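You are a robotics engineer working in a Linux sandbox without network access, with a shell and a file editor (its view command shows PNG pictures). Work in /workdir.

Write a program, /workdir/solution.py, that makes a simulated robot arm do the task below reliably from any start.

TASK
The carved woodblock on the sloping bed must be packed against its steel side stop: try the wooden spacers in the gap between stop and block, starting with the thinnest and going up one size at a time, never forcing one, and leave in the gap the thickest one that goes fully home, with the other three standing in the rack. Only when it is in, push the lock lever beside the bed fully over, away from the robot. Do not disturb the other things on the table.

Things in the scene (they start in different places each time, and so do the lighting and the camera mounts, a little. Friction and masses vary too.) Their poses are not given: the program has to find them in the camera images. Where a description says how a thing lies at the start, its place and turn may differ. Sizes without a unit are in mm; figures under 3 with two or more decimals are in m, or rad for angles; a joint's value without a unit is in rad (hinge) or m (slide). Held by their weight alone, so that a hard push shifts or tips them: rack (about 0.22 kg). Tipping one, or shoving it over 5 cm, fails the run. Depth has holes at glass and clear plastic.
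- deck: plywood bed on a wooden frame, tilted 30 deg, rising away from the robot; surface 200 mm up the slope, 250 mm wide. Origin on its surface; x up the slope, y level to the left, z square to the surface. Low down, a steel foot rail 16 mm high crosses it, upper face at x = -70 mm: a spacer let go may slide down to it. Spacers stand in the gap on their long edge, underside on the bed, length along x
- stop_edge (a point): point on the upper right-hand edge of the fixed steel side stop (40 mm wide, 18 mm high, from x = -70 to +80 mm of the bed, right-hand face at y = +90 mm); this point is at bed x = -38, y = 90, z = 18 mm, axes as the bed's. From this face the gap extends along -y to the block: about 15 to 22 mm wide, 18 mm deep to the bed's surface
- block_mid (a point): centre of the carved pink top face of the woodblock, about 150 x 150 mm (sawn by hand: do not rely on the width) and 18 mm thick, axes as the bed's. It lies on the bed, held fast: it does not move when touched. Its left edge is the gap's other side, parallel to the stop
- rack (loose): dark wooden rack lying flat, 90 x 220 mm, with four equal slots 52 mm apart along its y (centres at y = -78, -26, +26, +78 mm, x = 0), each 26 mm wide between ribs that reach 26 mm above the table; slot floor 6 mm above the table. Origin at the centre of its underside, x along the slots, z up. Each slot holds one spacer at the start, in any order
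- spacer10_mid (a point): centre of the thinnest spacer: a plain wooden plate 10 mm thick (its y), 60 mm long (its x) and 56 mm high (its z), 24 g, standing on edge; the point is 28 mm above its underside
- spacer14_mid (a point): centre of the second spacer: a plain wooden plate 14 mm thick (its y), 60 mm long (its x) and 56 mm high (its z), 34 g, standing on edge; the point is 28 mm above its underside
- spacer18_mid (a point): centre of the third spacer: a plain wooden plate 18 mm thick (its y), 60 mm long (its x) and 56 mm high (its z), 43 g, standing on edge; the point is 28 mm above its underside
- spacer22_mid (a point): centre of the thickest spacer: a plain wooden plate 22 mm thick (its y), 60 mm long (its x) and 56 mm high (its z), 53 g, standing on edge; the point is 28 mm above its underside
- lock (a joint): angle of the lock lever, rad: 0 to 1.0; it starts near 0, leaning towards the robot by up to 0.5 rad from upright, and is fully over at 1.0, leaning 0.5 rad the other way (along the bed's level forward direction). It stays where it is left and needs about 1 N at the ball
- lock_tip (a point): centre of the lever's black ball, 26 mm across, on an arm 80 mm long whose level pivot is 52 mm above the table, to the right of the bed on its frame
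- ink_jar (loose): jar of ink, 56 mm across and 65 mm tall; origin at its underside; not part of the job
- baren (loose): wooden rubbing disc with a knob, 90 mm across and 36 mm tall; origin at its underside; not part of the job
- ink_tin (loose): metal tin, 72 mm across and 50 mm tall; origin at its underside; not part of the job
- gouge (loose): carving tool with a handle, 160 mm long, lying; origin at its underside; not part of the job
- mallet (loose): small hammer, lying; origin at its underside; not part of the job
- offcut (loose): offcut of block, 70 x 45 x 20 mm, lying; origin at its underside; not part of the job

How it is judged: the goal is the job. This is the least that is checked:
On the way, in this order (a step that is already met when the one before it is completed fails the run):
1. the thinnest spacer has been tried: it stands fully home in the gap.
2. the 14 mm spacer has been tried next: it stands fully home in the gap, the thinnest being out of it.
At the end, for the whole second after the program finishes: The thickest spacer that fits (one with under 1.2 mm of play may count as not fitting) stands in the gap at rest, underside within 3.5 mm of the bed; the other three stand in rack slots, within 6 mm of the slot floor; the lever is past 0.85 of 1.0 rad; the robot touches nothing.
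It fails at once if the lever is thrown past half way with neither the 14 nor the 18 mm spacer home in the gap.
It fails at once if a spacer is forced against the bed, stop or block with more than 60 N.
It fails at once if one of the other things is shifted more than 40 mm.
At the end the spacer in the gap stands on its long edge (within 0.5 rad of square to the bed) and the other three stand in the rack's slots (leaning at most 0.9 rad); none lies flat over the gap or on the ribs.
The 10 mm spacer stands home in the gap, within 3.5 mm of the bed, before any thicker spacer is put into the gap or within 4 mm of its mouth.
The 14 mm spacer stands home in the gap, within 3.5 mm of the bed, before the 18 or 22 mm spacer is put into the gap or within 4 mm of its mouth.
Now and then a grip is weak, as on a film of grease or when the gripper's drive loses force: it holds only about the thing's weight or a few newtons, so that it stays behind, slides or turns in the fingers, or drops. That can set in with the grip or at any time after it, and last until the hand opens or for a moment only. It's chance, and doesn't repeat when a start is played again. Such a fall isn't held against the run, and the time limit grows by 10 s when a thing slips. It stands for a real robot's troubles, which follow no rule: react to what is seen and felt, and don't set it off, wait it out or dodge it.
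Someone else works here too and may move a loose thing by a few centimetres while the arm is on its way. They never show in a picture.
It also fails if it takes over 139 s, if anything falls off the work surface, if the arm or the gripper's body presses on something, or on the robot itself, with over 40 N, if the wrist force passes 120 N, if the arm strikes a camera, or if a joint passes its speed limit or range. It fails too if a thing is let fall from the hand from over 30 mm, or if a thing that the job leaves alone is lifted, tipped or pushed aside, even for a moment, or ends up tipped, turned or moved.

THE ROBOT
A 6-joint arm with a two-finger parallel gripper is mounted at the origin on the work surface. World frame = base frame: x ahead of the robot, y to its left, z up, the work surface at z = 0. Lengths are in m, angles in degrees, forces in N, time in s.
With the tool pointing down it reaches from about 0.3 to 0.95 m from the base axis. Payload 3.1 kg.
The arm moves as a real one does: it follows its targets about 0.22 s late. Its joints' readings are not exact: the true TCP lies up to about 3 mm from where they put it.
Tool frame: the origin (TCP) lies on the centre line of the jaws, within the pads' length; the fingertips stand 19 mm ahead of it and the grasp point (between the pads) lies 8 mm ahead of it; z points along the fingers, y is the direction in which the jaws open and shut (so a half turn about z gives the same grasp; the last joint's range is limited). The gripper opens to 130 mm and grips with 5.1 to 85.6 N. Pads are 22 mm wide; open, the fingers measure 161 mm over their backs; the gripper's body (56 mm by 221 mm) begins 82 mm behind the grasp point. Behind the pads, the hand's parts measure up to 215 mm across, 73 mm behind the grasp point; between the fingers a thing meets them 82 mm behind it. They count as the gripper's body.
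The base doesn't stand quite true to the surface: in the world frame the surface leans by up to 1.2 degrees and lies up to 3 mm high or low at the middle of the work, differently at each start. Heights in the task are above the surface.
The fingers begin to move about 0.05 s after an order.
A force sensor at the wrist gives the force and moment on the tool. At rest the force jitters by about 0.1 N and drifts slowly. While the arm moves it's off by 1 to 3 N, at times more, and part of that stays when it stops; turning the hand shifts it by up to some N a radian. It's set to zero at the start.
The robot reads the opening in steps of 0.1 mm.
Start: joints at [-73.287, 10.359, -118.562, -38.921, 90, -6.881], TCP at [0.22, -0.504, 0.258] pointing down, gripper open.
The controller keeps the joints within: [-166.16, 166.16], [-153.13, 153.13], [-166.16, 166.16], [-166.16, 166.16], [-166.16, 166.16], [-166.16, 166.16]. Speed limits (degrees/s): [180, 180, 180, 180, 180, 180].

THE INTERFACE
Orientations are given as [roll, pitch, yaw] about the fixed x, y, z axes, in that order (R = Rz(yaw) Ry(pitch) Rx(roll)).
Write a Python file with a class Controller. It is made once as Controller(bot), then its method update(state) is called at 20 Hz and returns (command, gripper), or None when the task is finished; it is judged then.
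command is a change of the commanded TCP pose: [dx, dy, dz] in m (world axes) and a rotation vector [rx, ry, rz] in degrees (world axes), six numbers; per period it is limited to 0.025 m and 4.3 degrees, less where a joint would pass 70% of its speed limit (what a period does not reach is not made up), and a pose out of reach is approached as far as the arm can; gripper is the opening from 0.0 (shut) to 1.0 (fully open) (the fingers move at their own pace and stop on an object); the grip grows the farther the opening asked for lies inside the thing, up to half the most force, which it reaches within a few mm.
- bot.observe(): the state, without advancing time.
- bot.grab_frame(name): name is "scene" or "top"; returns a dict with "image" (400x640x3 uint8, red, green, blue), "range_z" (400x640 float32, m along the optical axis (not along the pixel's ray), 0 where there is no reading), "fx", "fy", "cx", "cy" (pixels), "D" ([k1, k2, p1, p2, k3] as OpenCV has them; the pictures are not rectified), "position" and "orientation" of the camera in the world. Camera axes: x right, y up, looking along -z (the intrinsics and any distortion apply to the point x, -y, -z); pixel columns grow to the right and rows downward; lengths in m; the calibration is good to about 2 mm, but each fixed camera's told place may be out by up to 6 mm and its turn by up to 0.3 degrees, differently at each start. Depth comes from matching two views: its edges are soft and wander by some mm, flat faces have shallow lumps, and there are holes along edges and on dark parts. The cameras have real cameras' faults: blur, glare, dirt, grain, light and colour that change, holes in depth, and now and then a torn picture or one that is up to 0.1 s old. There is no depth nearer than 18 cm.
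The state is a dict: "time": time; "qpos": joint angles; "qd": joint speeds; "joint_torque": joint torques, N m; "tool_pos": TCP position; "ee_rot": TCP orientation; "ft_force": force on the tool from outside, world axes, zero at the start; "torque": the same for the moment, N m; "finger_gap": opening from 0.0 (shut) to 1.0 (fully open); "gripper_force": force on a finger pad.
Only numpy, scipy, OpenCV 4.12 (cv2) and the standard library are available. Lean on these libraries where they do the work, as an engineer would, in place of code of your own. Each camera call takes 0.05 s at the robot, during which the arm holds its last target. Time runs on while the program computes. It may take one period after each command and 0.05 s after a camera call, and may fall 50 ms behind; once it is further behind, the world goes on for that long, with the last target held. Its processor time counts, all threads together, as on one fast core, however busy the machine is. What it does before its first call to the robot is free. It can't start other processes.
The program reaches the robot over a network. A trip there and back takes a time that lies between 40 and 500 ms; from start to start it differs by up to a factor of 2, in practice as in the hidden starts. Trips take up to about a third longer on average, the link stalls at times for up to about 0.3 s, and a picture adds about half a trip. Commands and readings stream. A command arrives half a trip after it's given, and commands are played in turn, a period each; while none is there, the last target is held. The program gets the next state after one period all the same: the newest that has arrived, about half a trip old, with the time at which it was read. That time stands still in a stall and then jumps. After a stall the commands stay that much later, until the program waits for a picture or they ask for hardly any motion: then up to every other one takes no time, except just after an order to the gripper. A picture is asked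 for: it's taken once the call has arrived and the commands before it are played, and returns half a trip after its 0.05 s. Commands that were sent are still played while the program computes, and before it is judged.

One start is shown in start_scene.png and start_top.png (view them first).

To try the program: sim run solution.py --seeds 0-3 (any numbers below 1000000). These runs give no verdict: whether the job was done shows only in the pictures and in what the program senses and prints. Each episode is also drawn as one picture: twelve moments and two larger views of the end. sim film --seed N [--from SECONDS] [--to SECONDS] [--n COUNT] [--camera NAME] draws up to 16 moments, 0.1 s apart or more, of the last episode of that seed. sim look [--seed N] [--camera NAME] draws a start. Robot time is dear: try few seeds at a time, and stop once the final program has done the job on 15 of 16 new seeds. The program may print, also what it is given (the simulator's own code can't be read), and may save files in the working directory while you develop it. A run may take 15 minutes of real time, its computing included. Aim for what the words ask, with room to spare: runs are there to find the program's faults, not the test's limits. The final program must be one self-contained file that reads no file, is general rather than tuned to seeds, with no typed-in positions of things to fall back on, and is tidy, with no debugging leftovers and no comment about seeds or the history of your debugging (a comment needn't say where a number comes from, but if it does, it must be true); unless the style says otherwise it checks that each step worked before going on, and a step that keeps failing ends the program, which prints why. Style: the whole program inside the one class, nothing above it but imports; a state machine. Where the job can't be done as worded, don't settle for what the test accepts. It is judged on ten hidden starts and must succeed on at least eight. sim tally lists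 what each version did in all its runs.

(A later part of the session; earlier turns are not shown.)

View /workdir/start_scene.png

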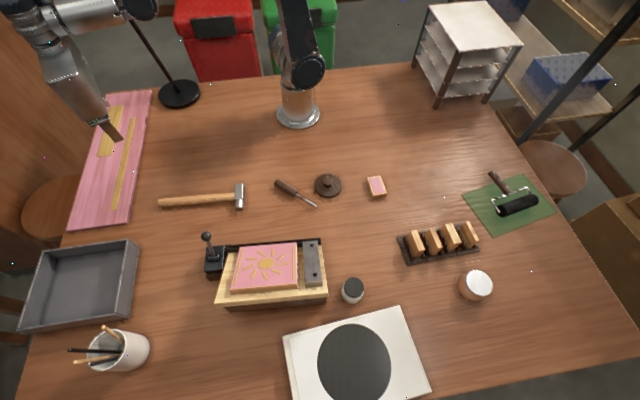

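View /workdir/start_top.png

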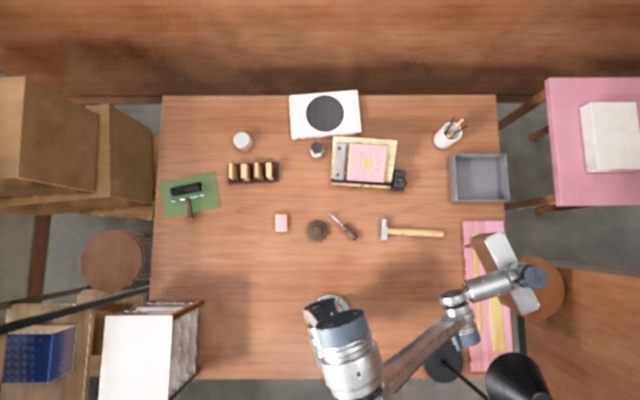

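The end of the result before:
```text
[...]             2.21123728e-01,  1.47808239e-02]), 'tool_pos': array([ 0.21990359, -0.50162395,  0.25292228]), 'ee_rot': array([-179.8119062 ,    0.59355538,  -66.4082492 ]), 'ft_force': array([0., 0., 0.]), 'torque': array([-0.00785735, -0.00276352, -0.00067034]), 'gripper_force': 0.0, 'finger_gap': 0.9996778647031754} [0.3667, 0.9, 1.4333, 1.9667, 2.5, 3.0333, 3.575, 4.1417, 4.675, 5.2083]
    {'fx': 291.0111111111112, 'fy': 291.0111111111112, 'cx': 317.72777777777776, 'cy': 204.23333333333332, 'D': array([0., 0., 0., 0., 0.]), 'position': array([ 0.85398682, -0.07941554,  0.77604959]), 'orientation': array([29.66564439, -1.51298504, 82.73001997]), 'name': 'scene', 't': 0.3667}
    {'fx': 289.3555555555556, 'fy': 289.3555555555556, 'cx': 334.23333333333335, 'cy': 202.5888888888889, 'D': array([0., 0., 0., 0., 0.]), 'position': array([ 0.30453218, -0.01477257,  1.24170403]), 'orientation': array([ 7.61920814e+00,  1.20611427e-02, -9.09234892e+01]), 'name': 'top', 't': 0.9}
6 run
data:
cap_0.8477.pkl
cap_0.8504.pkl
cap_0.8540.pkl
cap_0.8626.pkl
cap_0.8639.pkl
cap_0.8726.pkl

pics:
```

```bash
cd /workdir; cd data; i=0; for t in 8477 8626 8639 8504 8726 8540; do mv cap_0.$t.pkl s$i.pkl; i=$((i+1)); done; cd ..; python3 -c "import matplotlib; print(matplotlib.__version__)"
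cat > util.py <<'E'
import numpy as np, pickle, cv2
from scipy.spatial.transform import Rotation as Rot
def load(i): return pickle.load(open(f'data/s{i}.pkl','rb'))[1]
def Rc(f): return Rot.from_euler('xyz',f['orientation'],degrees=True).as_matrix()@np.diag([1,-1,-1])
def cloud(f,d=None):
    d=f['range_z'] if d is None else d
    v,u=np.mgrid[:400,:640]
    P=np.stack([(u-f['cx'])/f['fx']*d,(v-f['cy'])/f['fy']*d,d],-1)@Rc(f).T+f['position']
    P[d==0]=np.nan
    return P
def proj(f,P):
    q=(np.asarray(P)-f['position'])@Rc(f)
    return np.stack([q[...,0]/q[...,2]*f['fx']+f['cx'],q[...,1]/q[...,2]*f['fy']+f['cy']],-1)
def save(n,im): cv2.imwrite(n,np.clip(im,0,255).astype(np.uint8)[...,::-1])
def cm(z,a,b):
    c=cv2.applyColorMap(np.clip(np.nan_to_num((z-a)/(b-a))*255,0,255).astype(np.uint8),cv2.COLORMAP_TURBO)[...,::-1].copy(); c[np.isnan(z)]=0; return c
E
python3 -c "
from util import *
rows=[np.hstack([load(i)[0]['image'],load(i)[1]['image']]) for i in range(6)]
save('a.png',np.vstack(rows[:3]));save('b.png',np.vstack(rows[3:]))
f=load(0)
save('c.png',np.vstack([np.hstack([cm(cloud(f[k+j])[...,2],-.02,.15) for k in (0,1)]) for j in (0,2)]))
"
```

View /workdir/a.png

View /workdir/b.png

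View /workdir/c.png

```text
Traceback (most recent call last):
  File "<string>", line 1, in <module>
    import matplotlib; print(matplotlib.__version__)
    ^^^^^^^^^^^^^^^^^
ModuleNotFoundError: No module named 'matplotlib'
```

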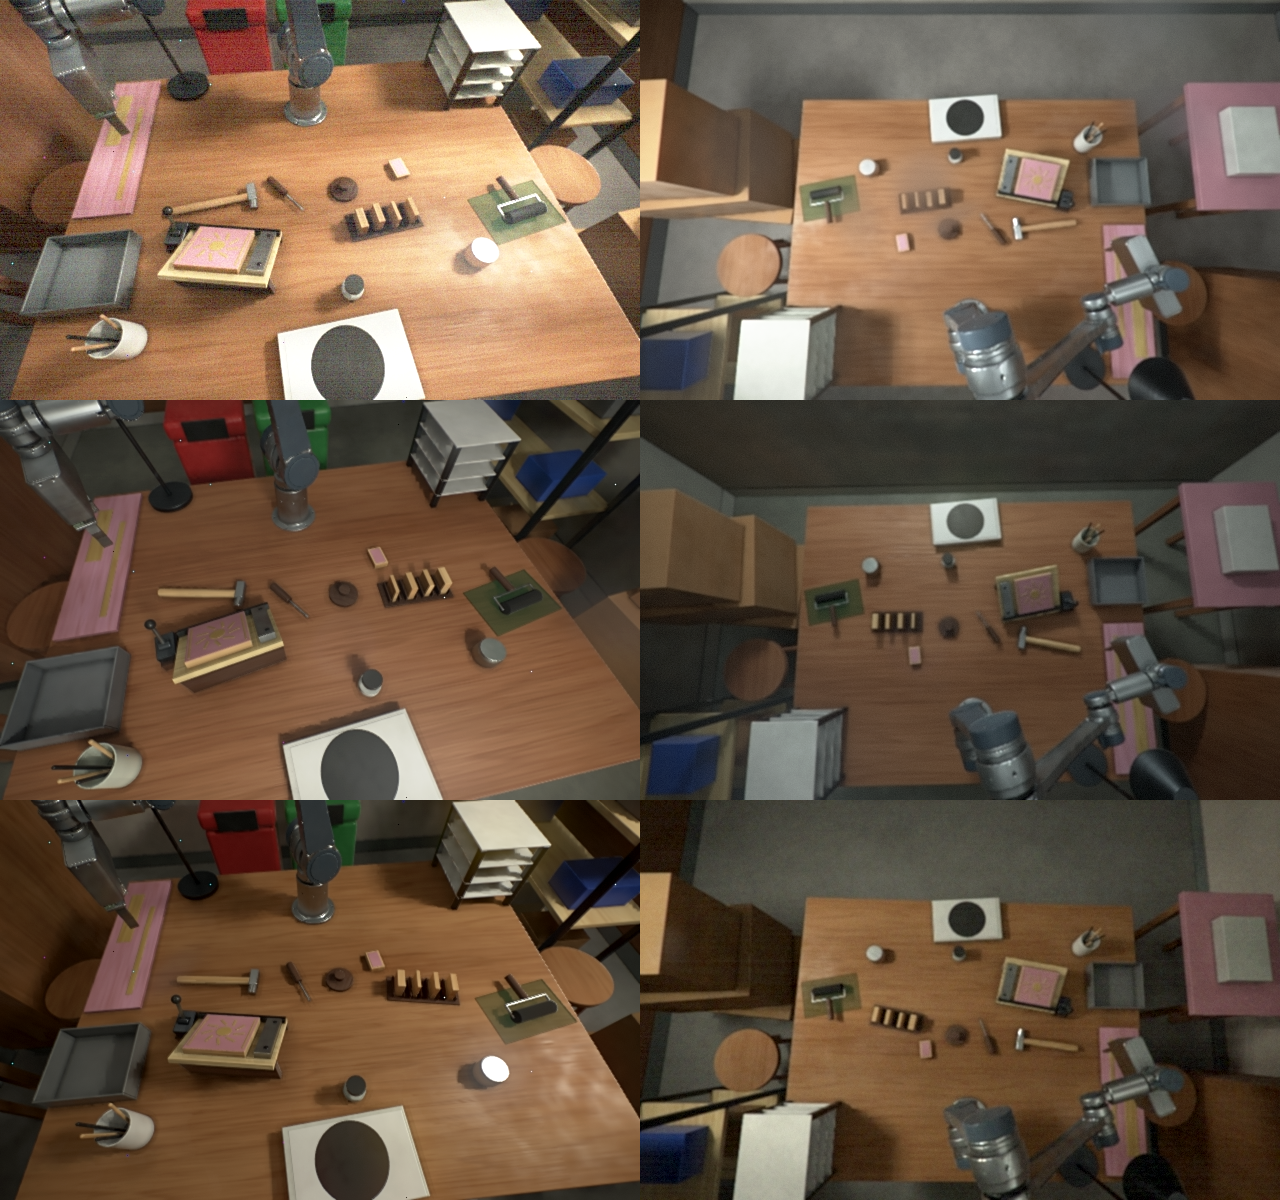

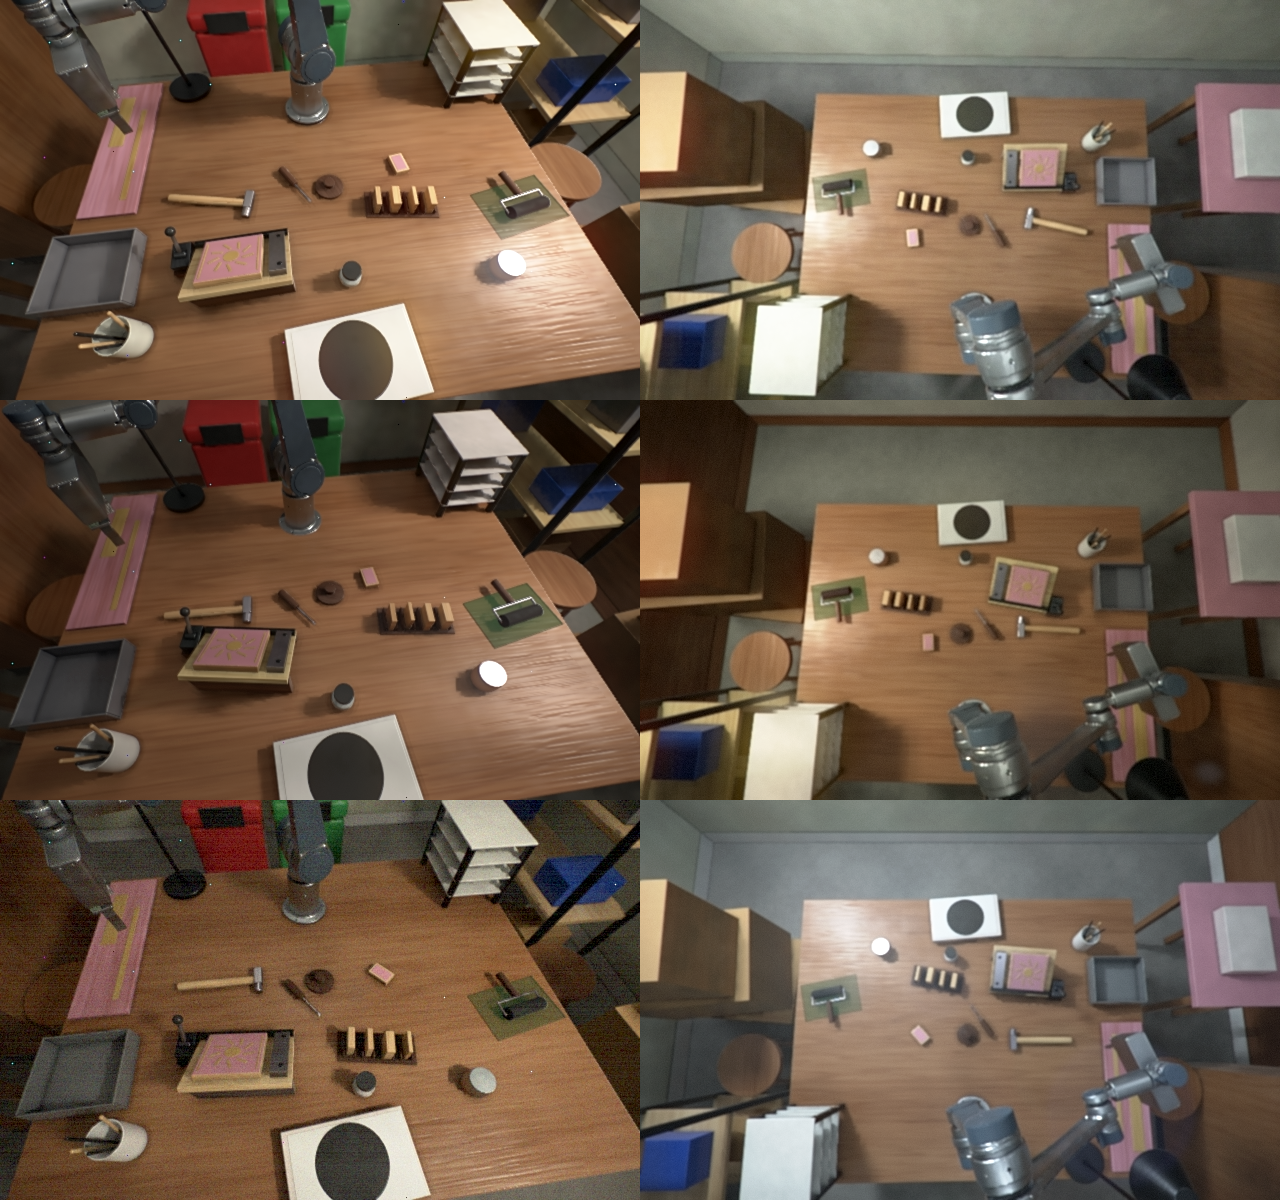

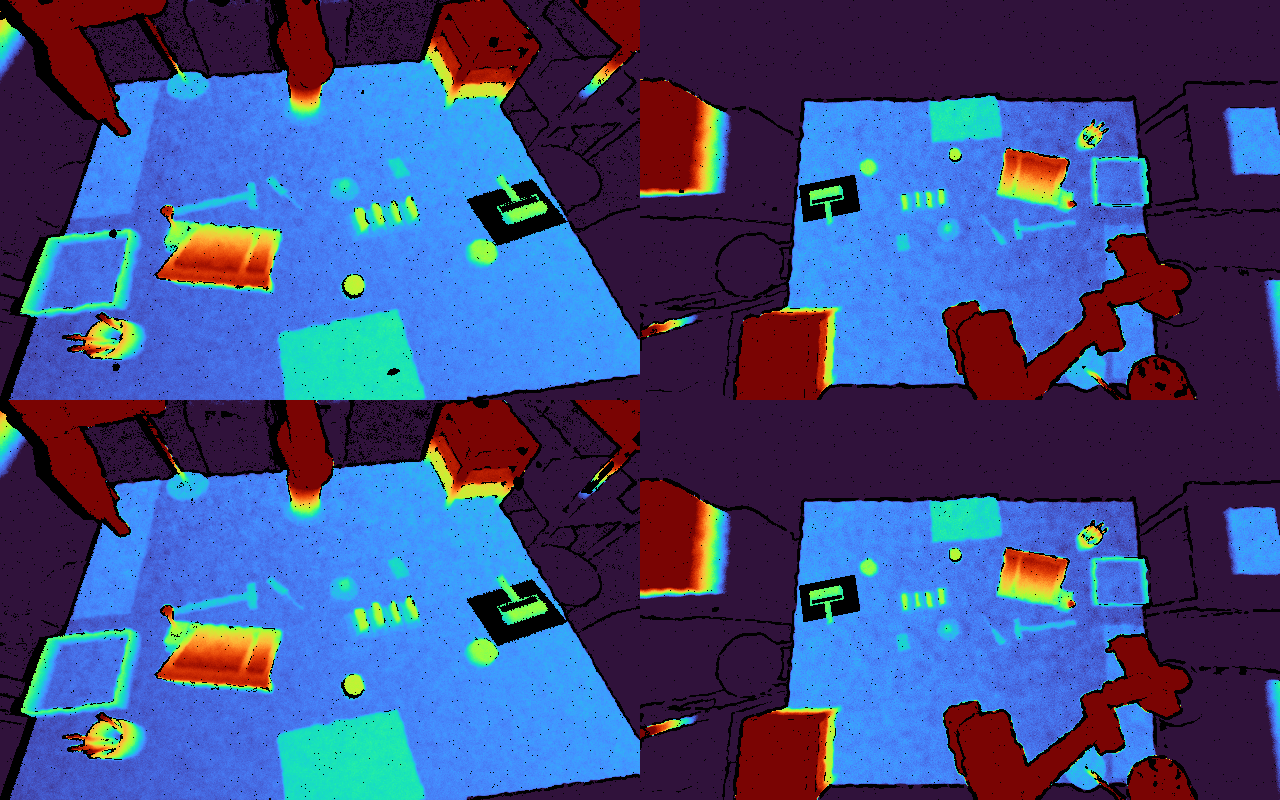

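```bash
cd /workdir; cat > z.py <<'E'
from util import *
B={0:((222,248),(395,180)),1:((215,245),(395,192)),2:((228,238),(395,185)),3:((232,262),(400,168)),4:((235,250),(387,187)),5:((235,257),(387,172))}
K={0:((385,218),(283,200)),1:((415,187),(256,221)),2:((424,187),(256,219)),3:((402,202),(282,203)),4:((415,218),(267,201)),5:((377,245),(298,179))}
def crop(im,c,w,h,s): return cv2.resize(im[c[1]-h:c[1]+h,c[0]-w:c[0]+w].astype(np.float32),None,fx=s,fy=s,interpolation=cv2.INTER_CUBIC)
rows=[];r2=[]
for i in range(6):
    fr=load(i); a=np.mean([f['image'] for f in fr[0::2]],0); b=np.mean([f['image'] for f in fr[1::2]],0)
    g=lambda x:255*(np.clip(x,0,255)/255)**.7
    rows.append(g(np.hstack([crop(a,B[i][0],80,50,5),crop(b,B[i][1],50,25,10)])))
    r2.append(g(np.hstack([crop(a,K[i][0],50,25,8),crop(b,K[i][1],35,20,10)])))
save('a.png',np.vstack([rows[i] for i in (0,3,4)]));save('b.png',np.vstack([r2[i] for i in (0,1,3,5)]))
E
python3 z.py
```

View /workdir/a.png

View /workdir/b.png

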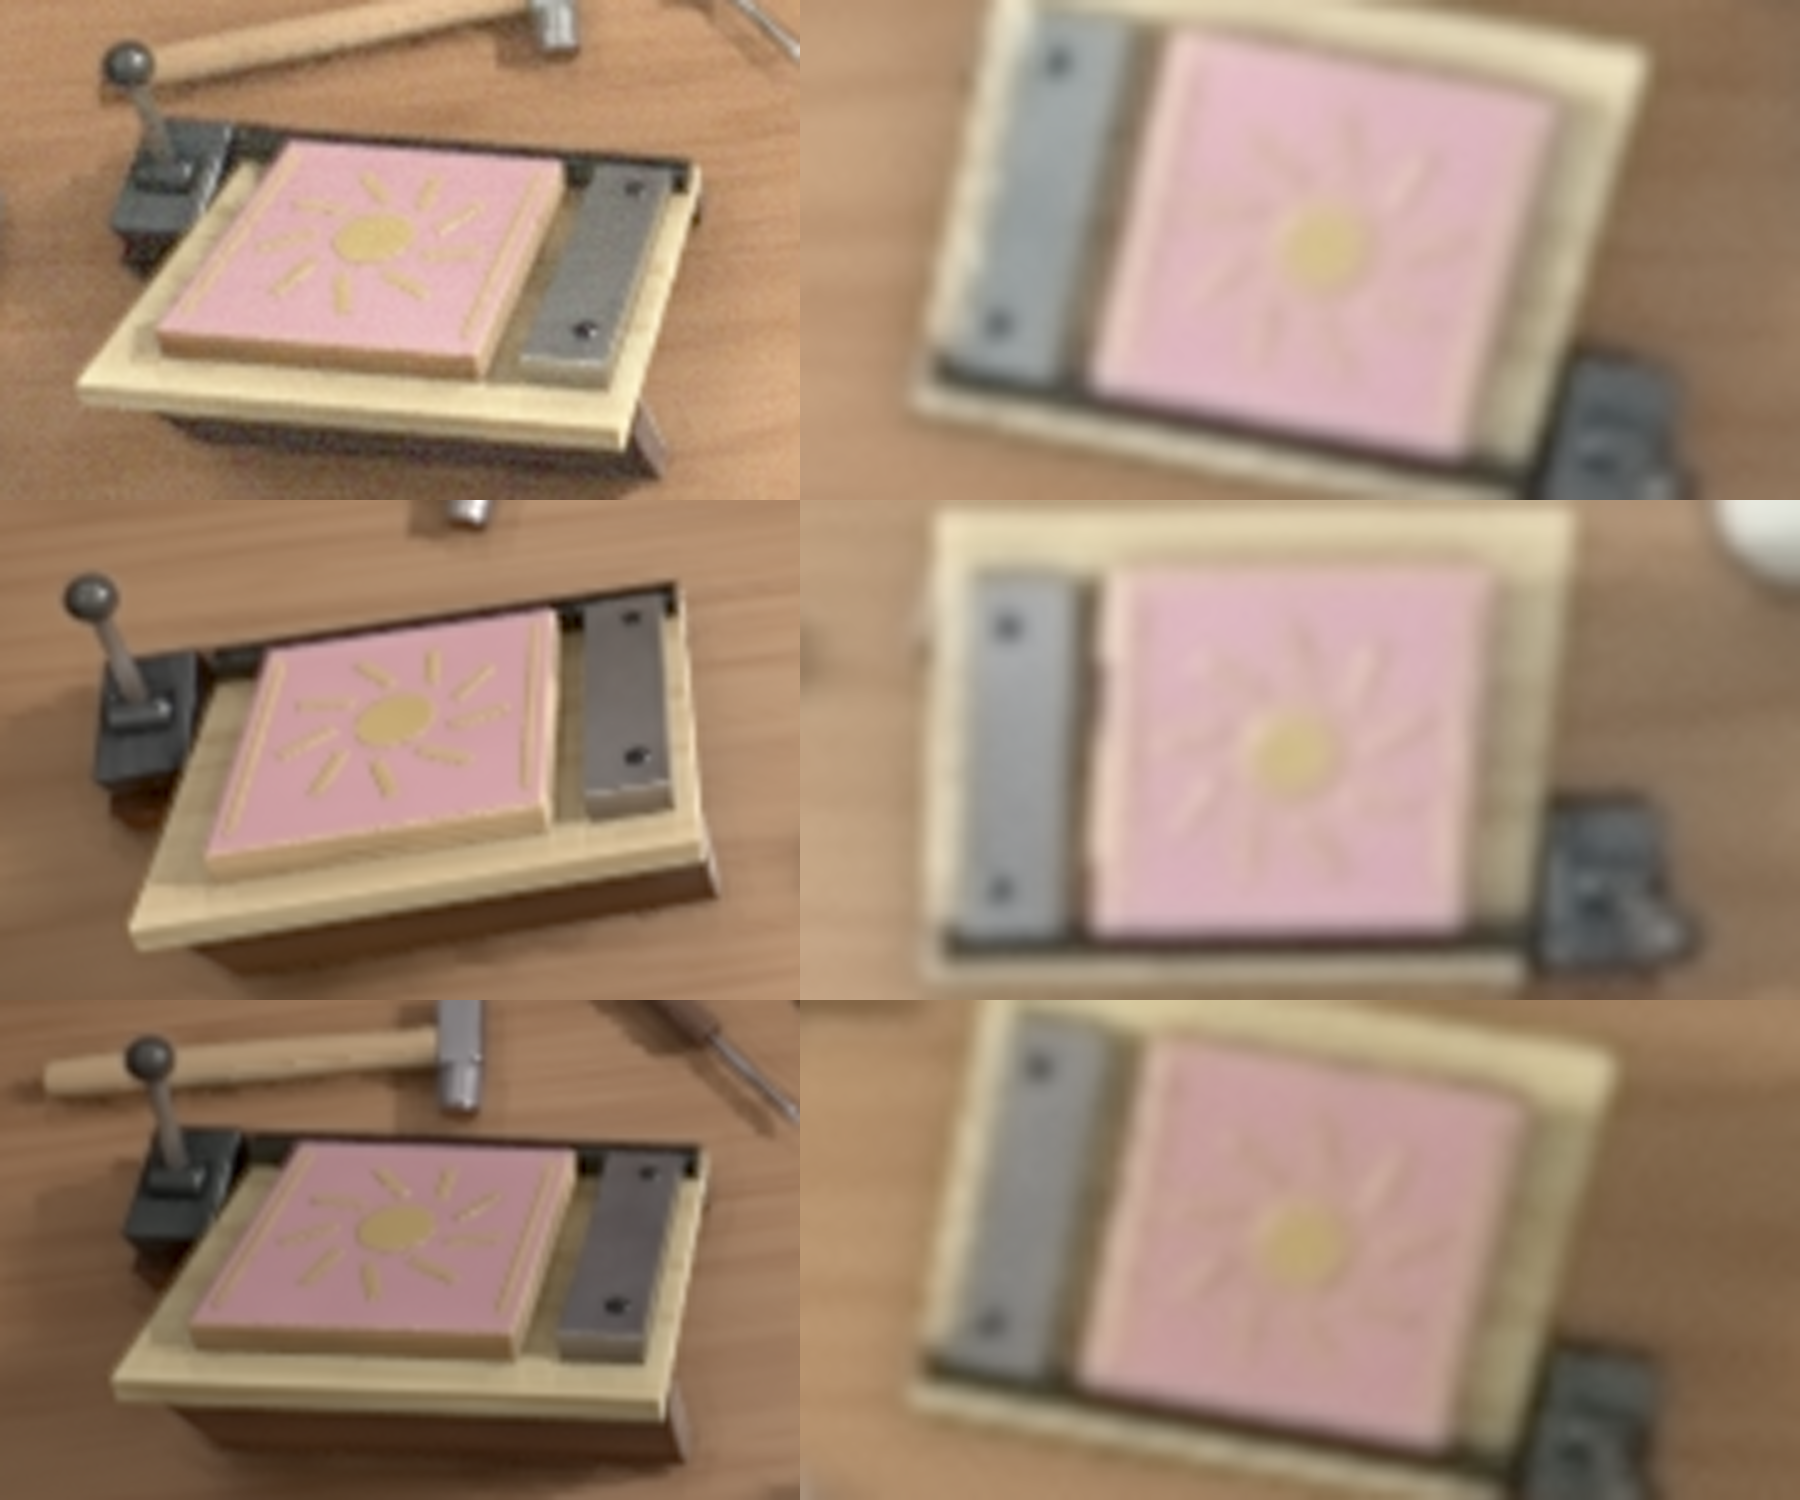

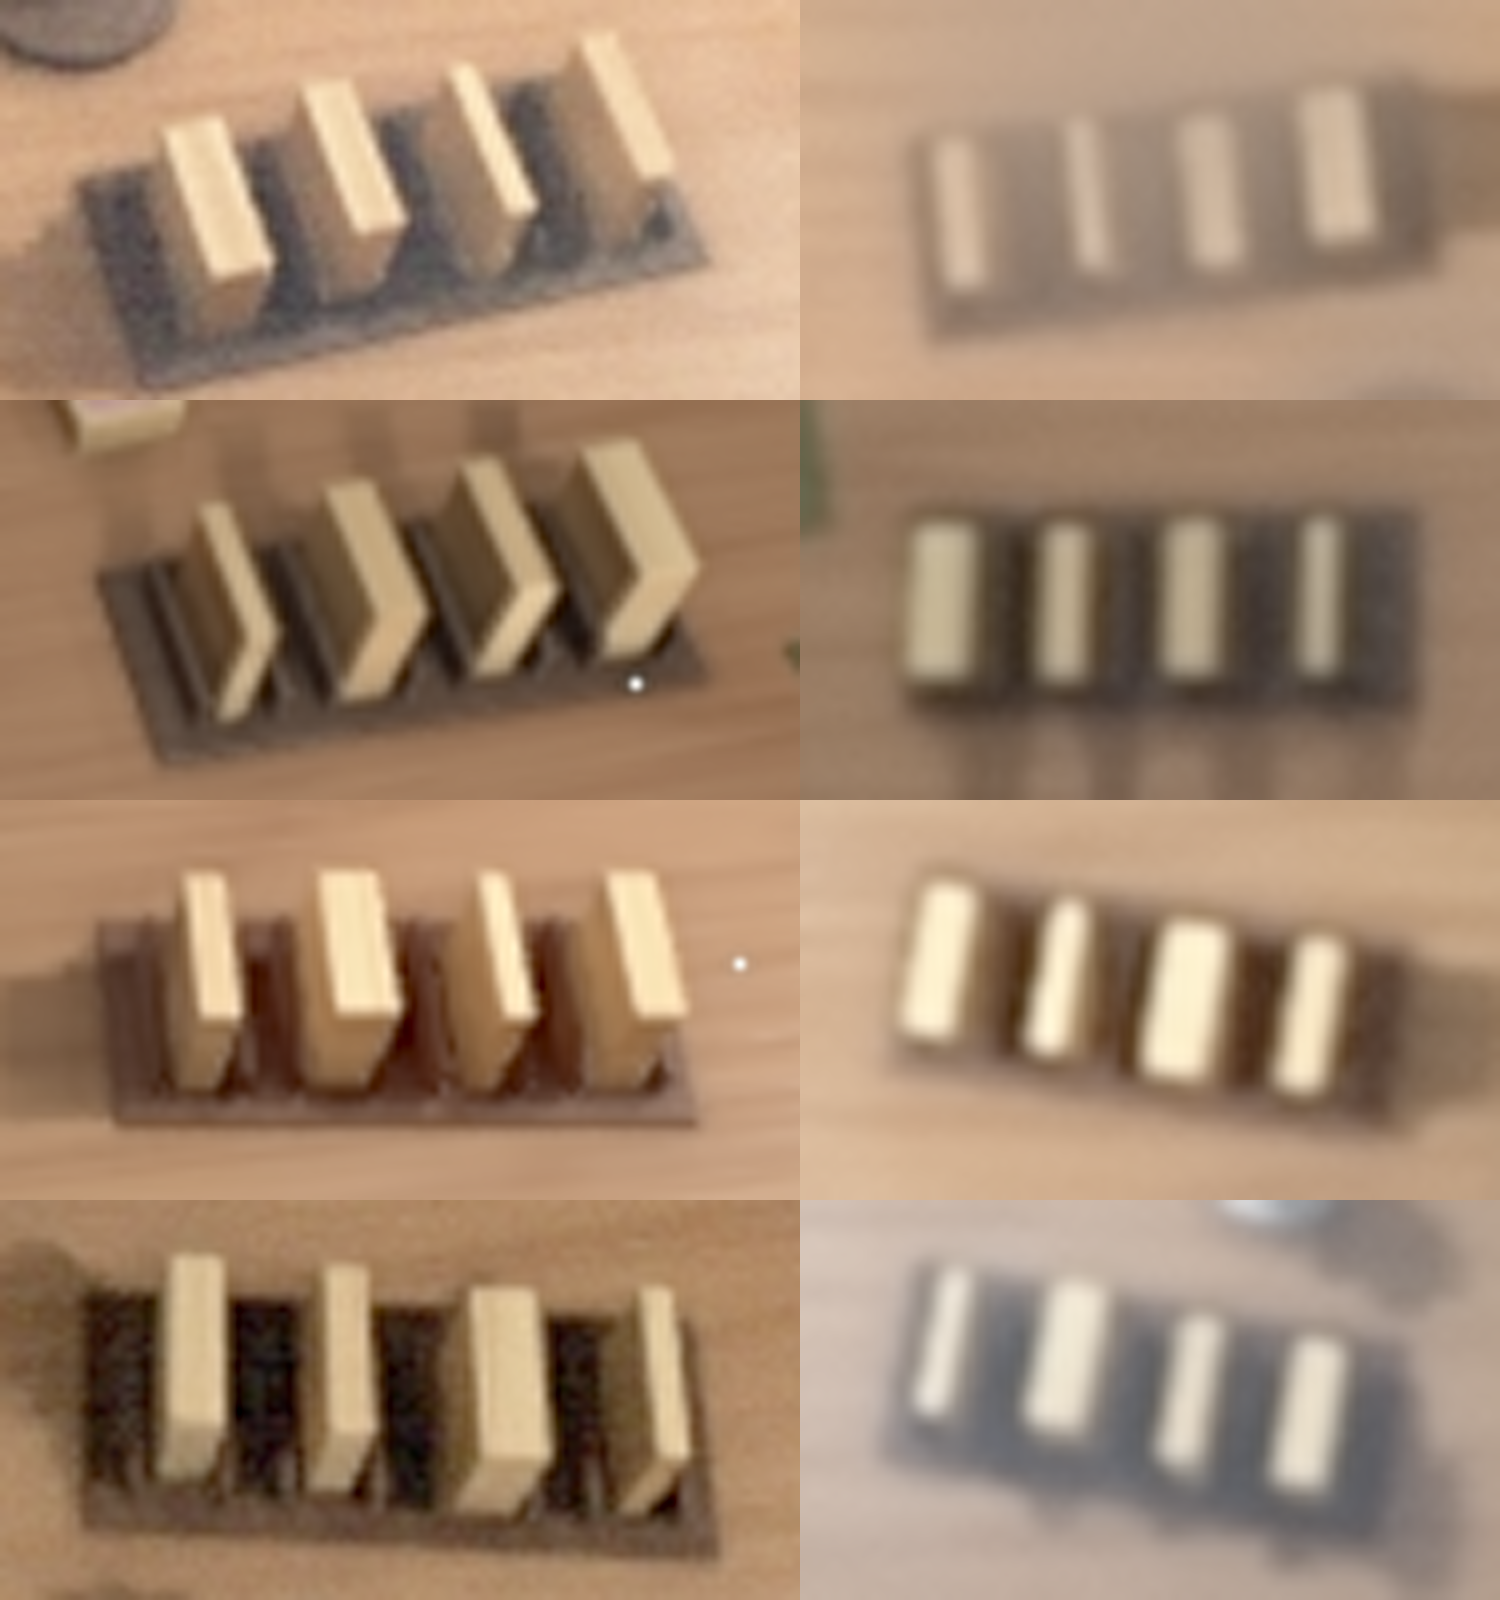

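```bash
cd /workdir; cat > g.py <<'E'
from util import *
import warnings; warnings.simplefilter('ignore')
from scipy import ndimage as ni
def merge(fs):
    f=dict(fs[0]); f['image']=np.mean([g['image'] for g in fs],0).astype(np.float32)
    d=np.array([g['range_z'] for g in fs]); d[d==0]=np.nan; f['range_z']=np.nan_to_num(np.nanmedian(d,0)); return f
def table(P):
    Q=P[::3,::3].reshape(-1,3); Q=Q[(Q[:,0]>.2)&(Q[:,0]<.8)&(abs(Q[:,1])<.5)&(abs(Q[:,2])<.03)]
    A=np.c_[Q[:,0]-.5,Q[:,1],np.ones(len(Q))]; k=np.ones(len(Q),bool)
    for t in (.012,.008,.005,.004,.004,.004):
        c=np.linalg.lstsq(A[k],Q[k,2],rcond=None)[0]; r=Q[:,2]-A@c; k=abs(r)<t
    return c,r[k].std()
if __name__=='__main__':
  out=[]
  for i in range(6):
    fr=load(i); row=[]
    for k in (0,1):
        f=merge(fr[k::2]); P=cloud(f); c,s=table(P)
        H=P[...,2]-(c[0]*(P[...,0]-.5)+c[1]*P[...,1]+c[2])
        im=cv2.GaussianBlur(f['image'],(0,0),1)
        m=(H>.05)&(H<.18)&(im[...,2]>im[...,1]*.93)&(im[...,0]>1.15*im[...,1])&(P[...,0]>.3)&(abs(P[...,1])<.5)
        l,n=ni.label(m); m=l==np.argmax(np.bincount(l.ravel())[1:])+1; m=ni.binary_fill_holes(m); Q=P[ni.binary_erosion(m,iterations=3)]; Q=Q[~np.isnan(Q[:,0])]
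        ce=Q.mean(0); n=np.linalg.svd(Q-ce,full_matrices=False)[2][2]; n*=np.sign(n[2])
        print(i,k,'tilt',np.degrees(c[:2]).round(2),'z',(c[2]*1e3).round(1),'sd',(s*1e3).round(2),[round(table(cloud(g))[0][2]*1e3,1) for g in fr[k::2]],'blk',(ce*1e3).round(1),np.degrees([np.arccos(n[2]),np.arctan2(-n[1],-n[0])]).round(1),'h',np.nanmean(H[m]).round(4))
        y=np.cross(n,[0,0,1.]);y/=np.linalg.norm(y); x=np.cross(y,n)
        a,b=np.mgrid[130:-130:-1,170:-230:-1]*1e-3
        uv=proj(f,ce+a[...,None]*x+b[...,None]*y).astype(np.float32)
        row+= [cv2.remap(f['image'],uv,None,cv2.INTER_CUBIC),cm(cv2.remap(((P-ce)@n).astype(np.float32),uv,None,cv2.INTER_NEAREST),-.03,.01)]
    out.append(np.hstack(row))
  save('a.png',np.vstack(out))
  o=[]
  for i in (0,1,5):
    fr=load(i); r=[]
    for k in (0,1):
        P=cloud(merge(fr[k::2]));c,s=table(P);r.append(cm(P[...,2]-(c[0]*(P[...,0]-.5)+c[1]*P[...,1]+c[2]),-.006,.006))
    o.append(np.hstack(r))
  save('b.png',np.vstack(o))
E
python3 g.py
```

View /workdir/a.png

View /workdir/b.png

```text
0 0 tilt [-0.32  0.86] z 6.9 sd 1.35 [np.float64(6.9), np.float64(6.9), np.float64(6.9), np.float64(6.9), np.float64(6.9)] blk [ 560.4 -273.8  111.8] [29.4 -9.6] h 0.106
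0 1 tilt [-0.1   0.73] z 5.4 sd 1.77 [np.float64(5.5), np.float64(5.5), np.float64(5.4), np.float64(5.4), np.float64(5.4)] blk [ 558.  -267.9  104.9] [ 30.4 -12.4] h 0.1024
1 0 tilt [-0.95  0.1 ] z -6.9 sd 1.27 [np.float64(-6.9), np.float64(-6.9), np.float64(-6.9), np.float64(-6.9), np.float64(-6.9)] blk [ 502.3 -257.8   98.2] [28.8 10.8] h 0.1052
1 1 tilt [-1.08  0.23] z -6.5 sd 1.79 [np.float64(-6.5), np.float64(-6.5), np.float64(-6.4), np.float64(-6.5), np.float64(-6.4)] blk [ 492.  -248.3   94.9] [29.7 13.6] h 0.1019
2 0 tilt [0.19 1.09] z -4.3 sd 1.31 [np.float64(-4.3), np.float64(-4.3), np.float64(-4.3), np.float64(-4.3), np.float64(-4.3)] blk [ 572.5 -281.1  119.4] [28.  -5.6] h 0.1278
2 1 tilt [0.28 0.83] z 1.0 sd 1.77 [np.float64(1.1), np.float64(1.1), np.float64(1.1), np.float64(1.0), np.float64(0.9)] blk [ 490.5 -265.    72.8] [27.1 -7.4] h 0.0757
3 0 tilt [1.2  0.23] z -6.2 sd 1.36 [np.float64(-6.1), np.float64(-6.1), np.float64(-6.2), np.float64(-6.3), np.float64(-6.1)] blk [ 594.8 -248.   101.5] [31.3  3.3] h 0.1061
3 1 tilt [1.11 0.12] z 2.7 sd 1.77 [np.float64(2.6), np.float64(2.7), np.float64(2.7), np.float64(2.9), np.float64(2.7)] blk [ 590.2 -250.8  106.7] [31.1  2. ] h 0.1023
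4 0 tilt [-0.86 -0.13] z 6.5 sd 1.32 [np.float64(6.5), np.float64(6.5), np.float64(6.6), np.float64(6.5), np.float64(6.5)] blk [ 545.8 -211.8  112.1] [28.7 -9. ] h 0.1053
4 1 tilt [-0.83 -0.21] z -2.7 sd 1.81 [np.float64(-2.7), np.float64(-2.6), np.float64(-2.5), np.float64(-2.5), np.float64(-2.8)] blk [ 492.1 -207.5   74.6] [ 40.2 -12.3] h 0.0765
5 0 tilt [-0.18  0.88] z 4.3 sd 1.26 [np.float64(4.3), np.float64(4.3), np.float64(4.3), np.float64(4.3), np.float64(4.3)] blk [ 626.6 -240.   128.9] [31. -5.] h 0.1264
5 1 tilt [-0.01  1.02] z -0.8 sd 1.79 [np.float64(-0.7), np.float64(-0.7), np.float64(-0.7), np.float64(-0.7), np.float64(-0.9)] blk [ 577.7 -236.7   99.2] [29.8 -5.6] h 0.1036
```

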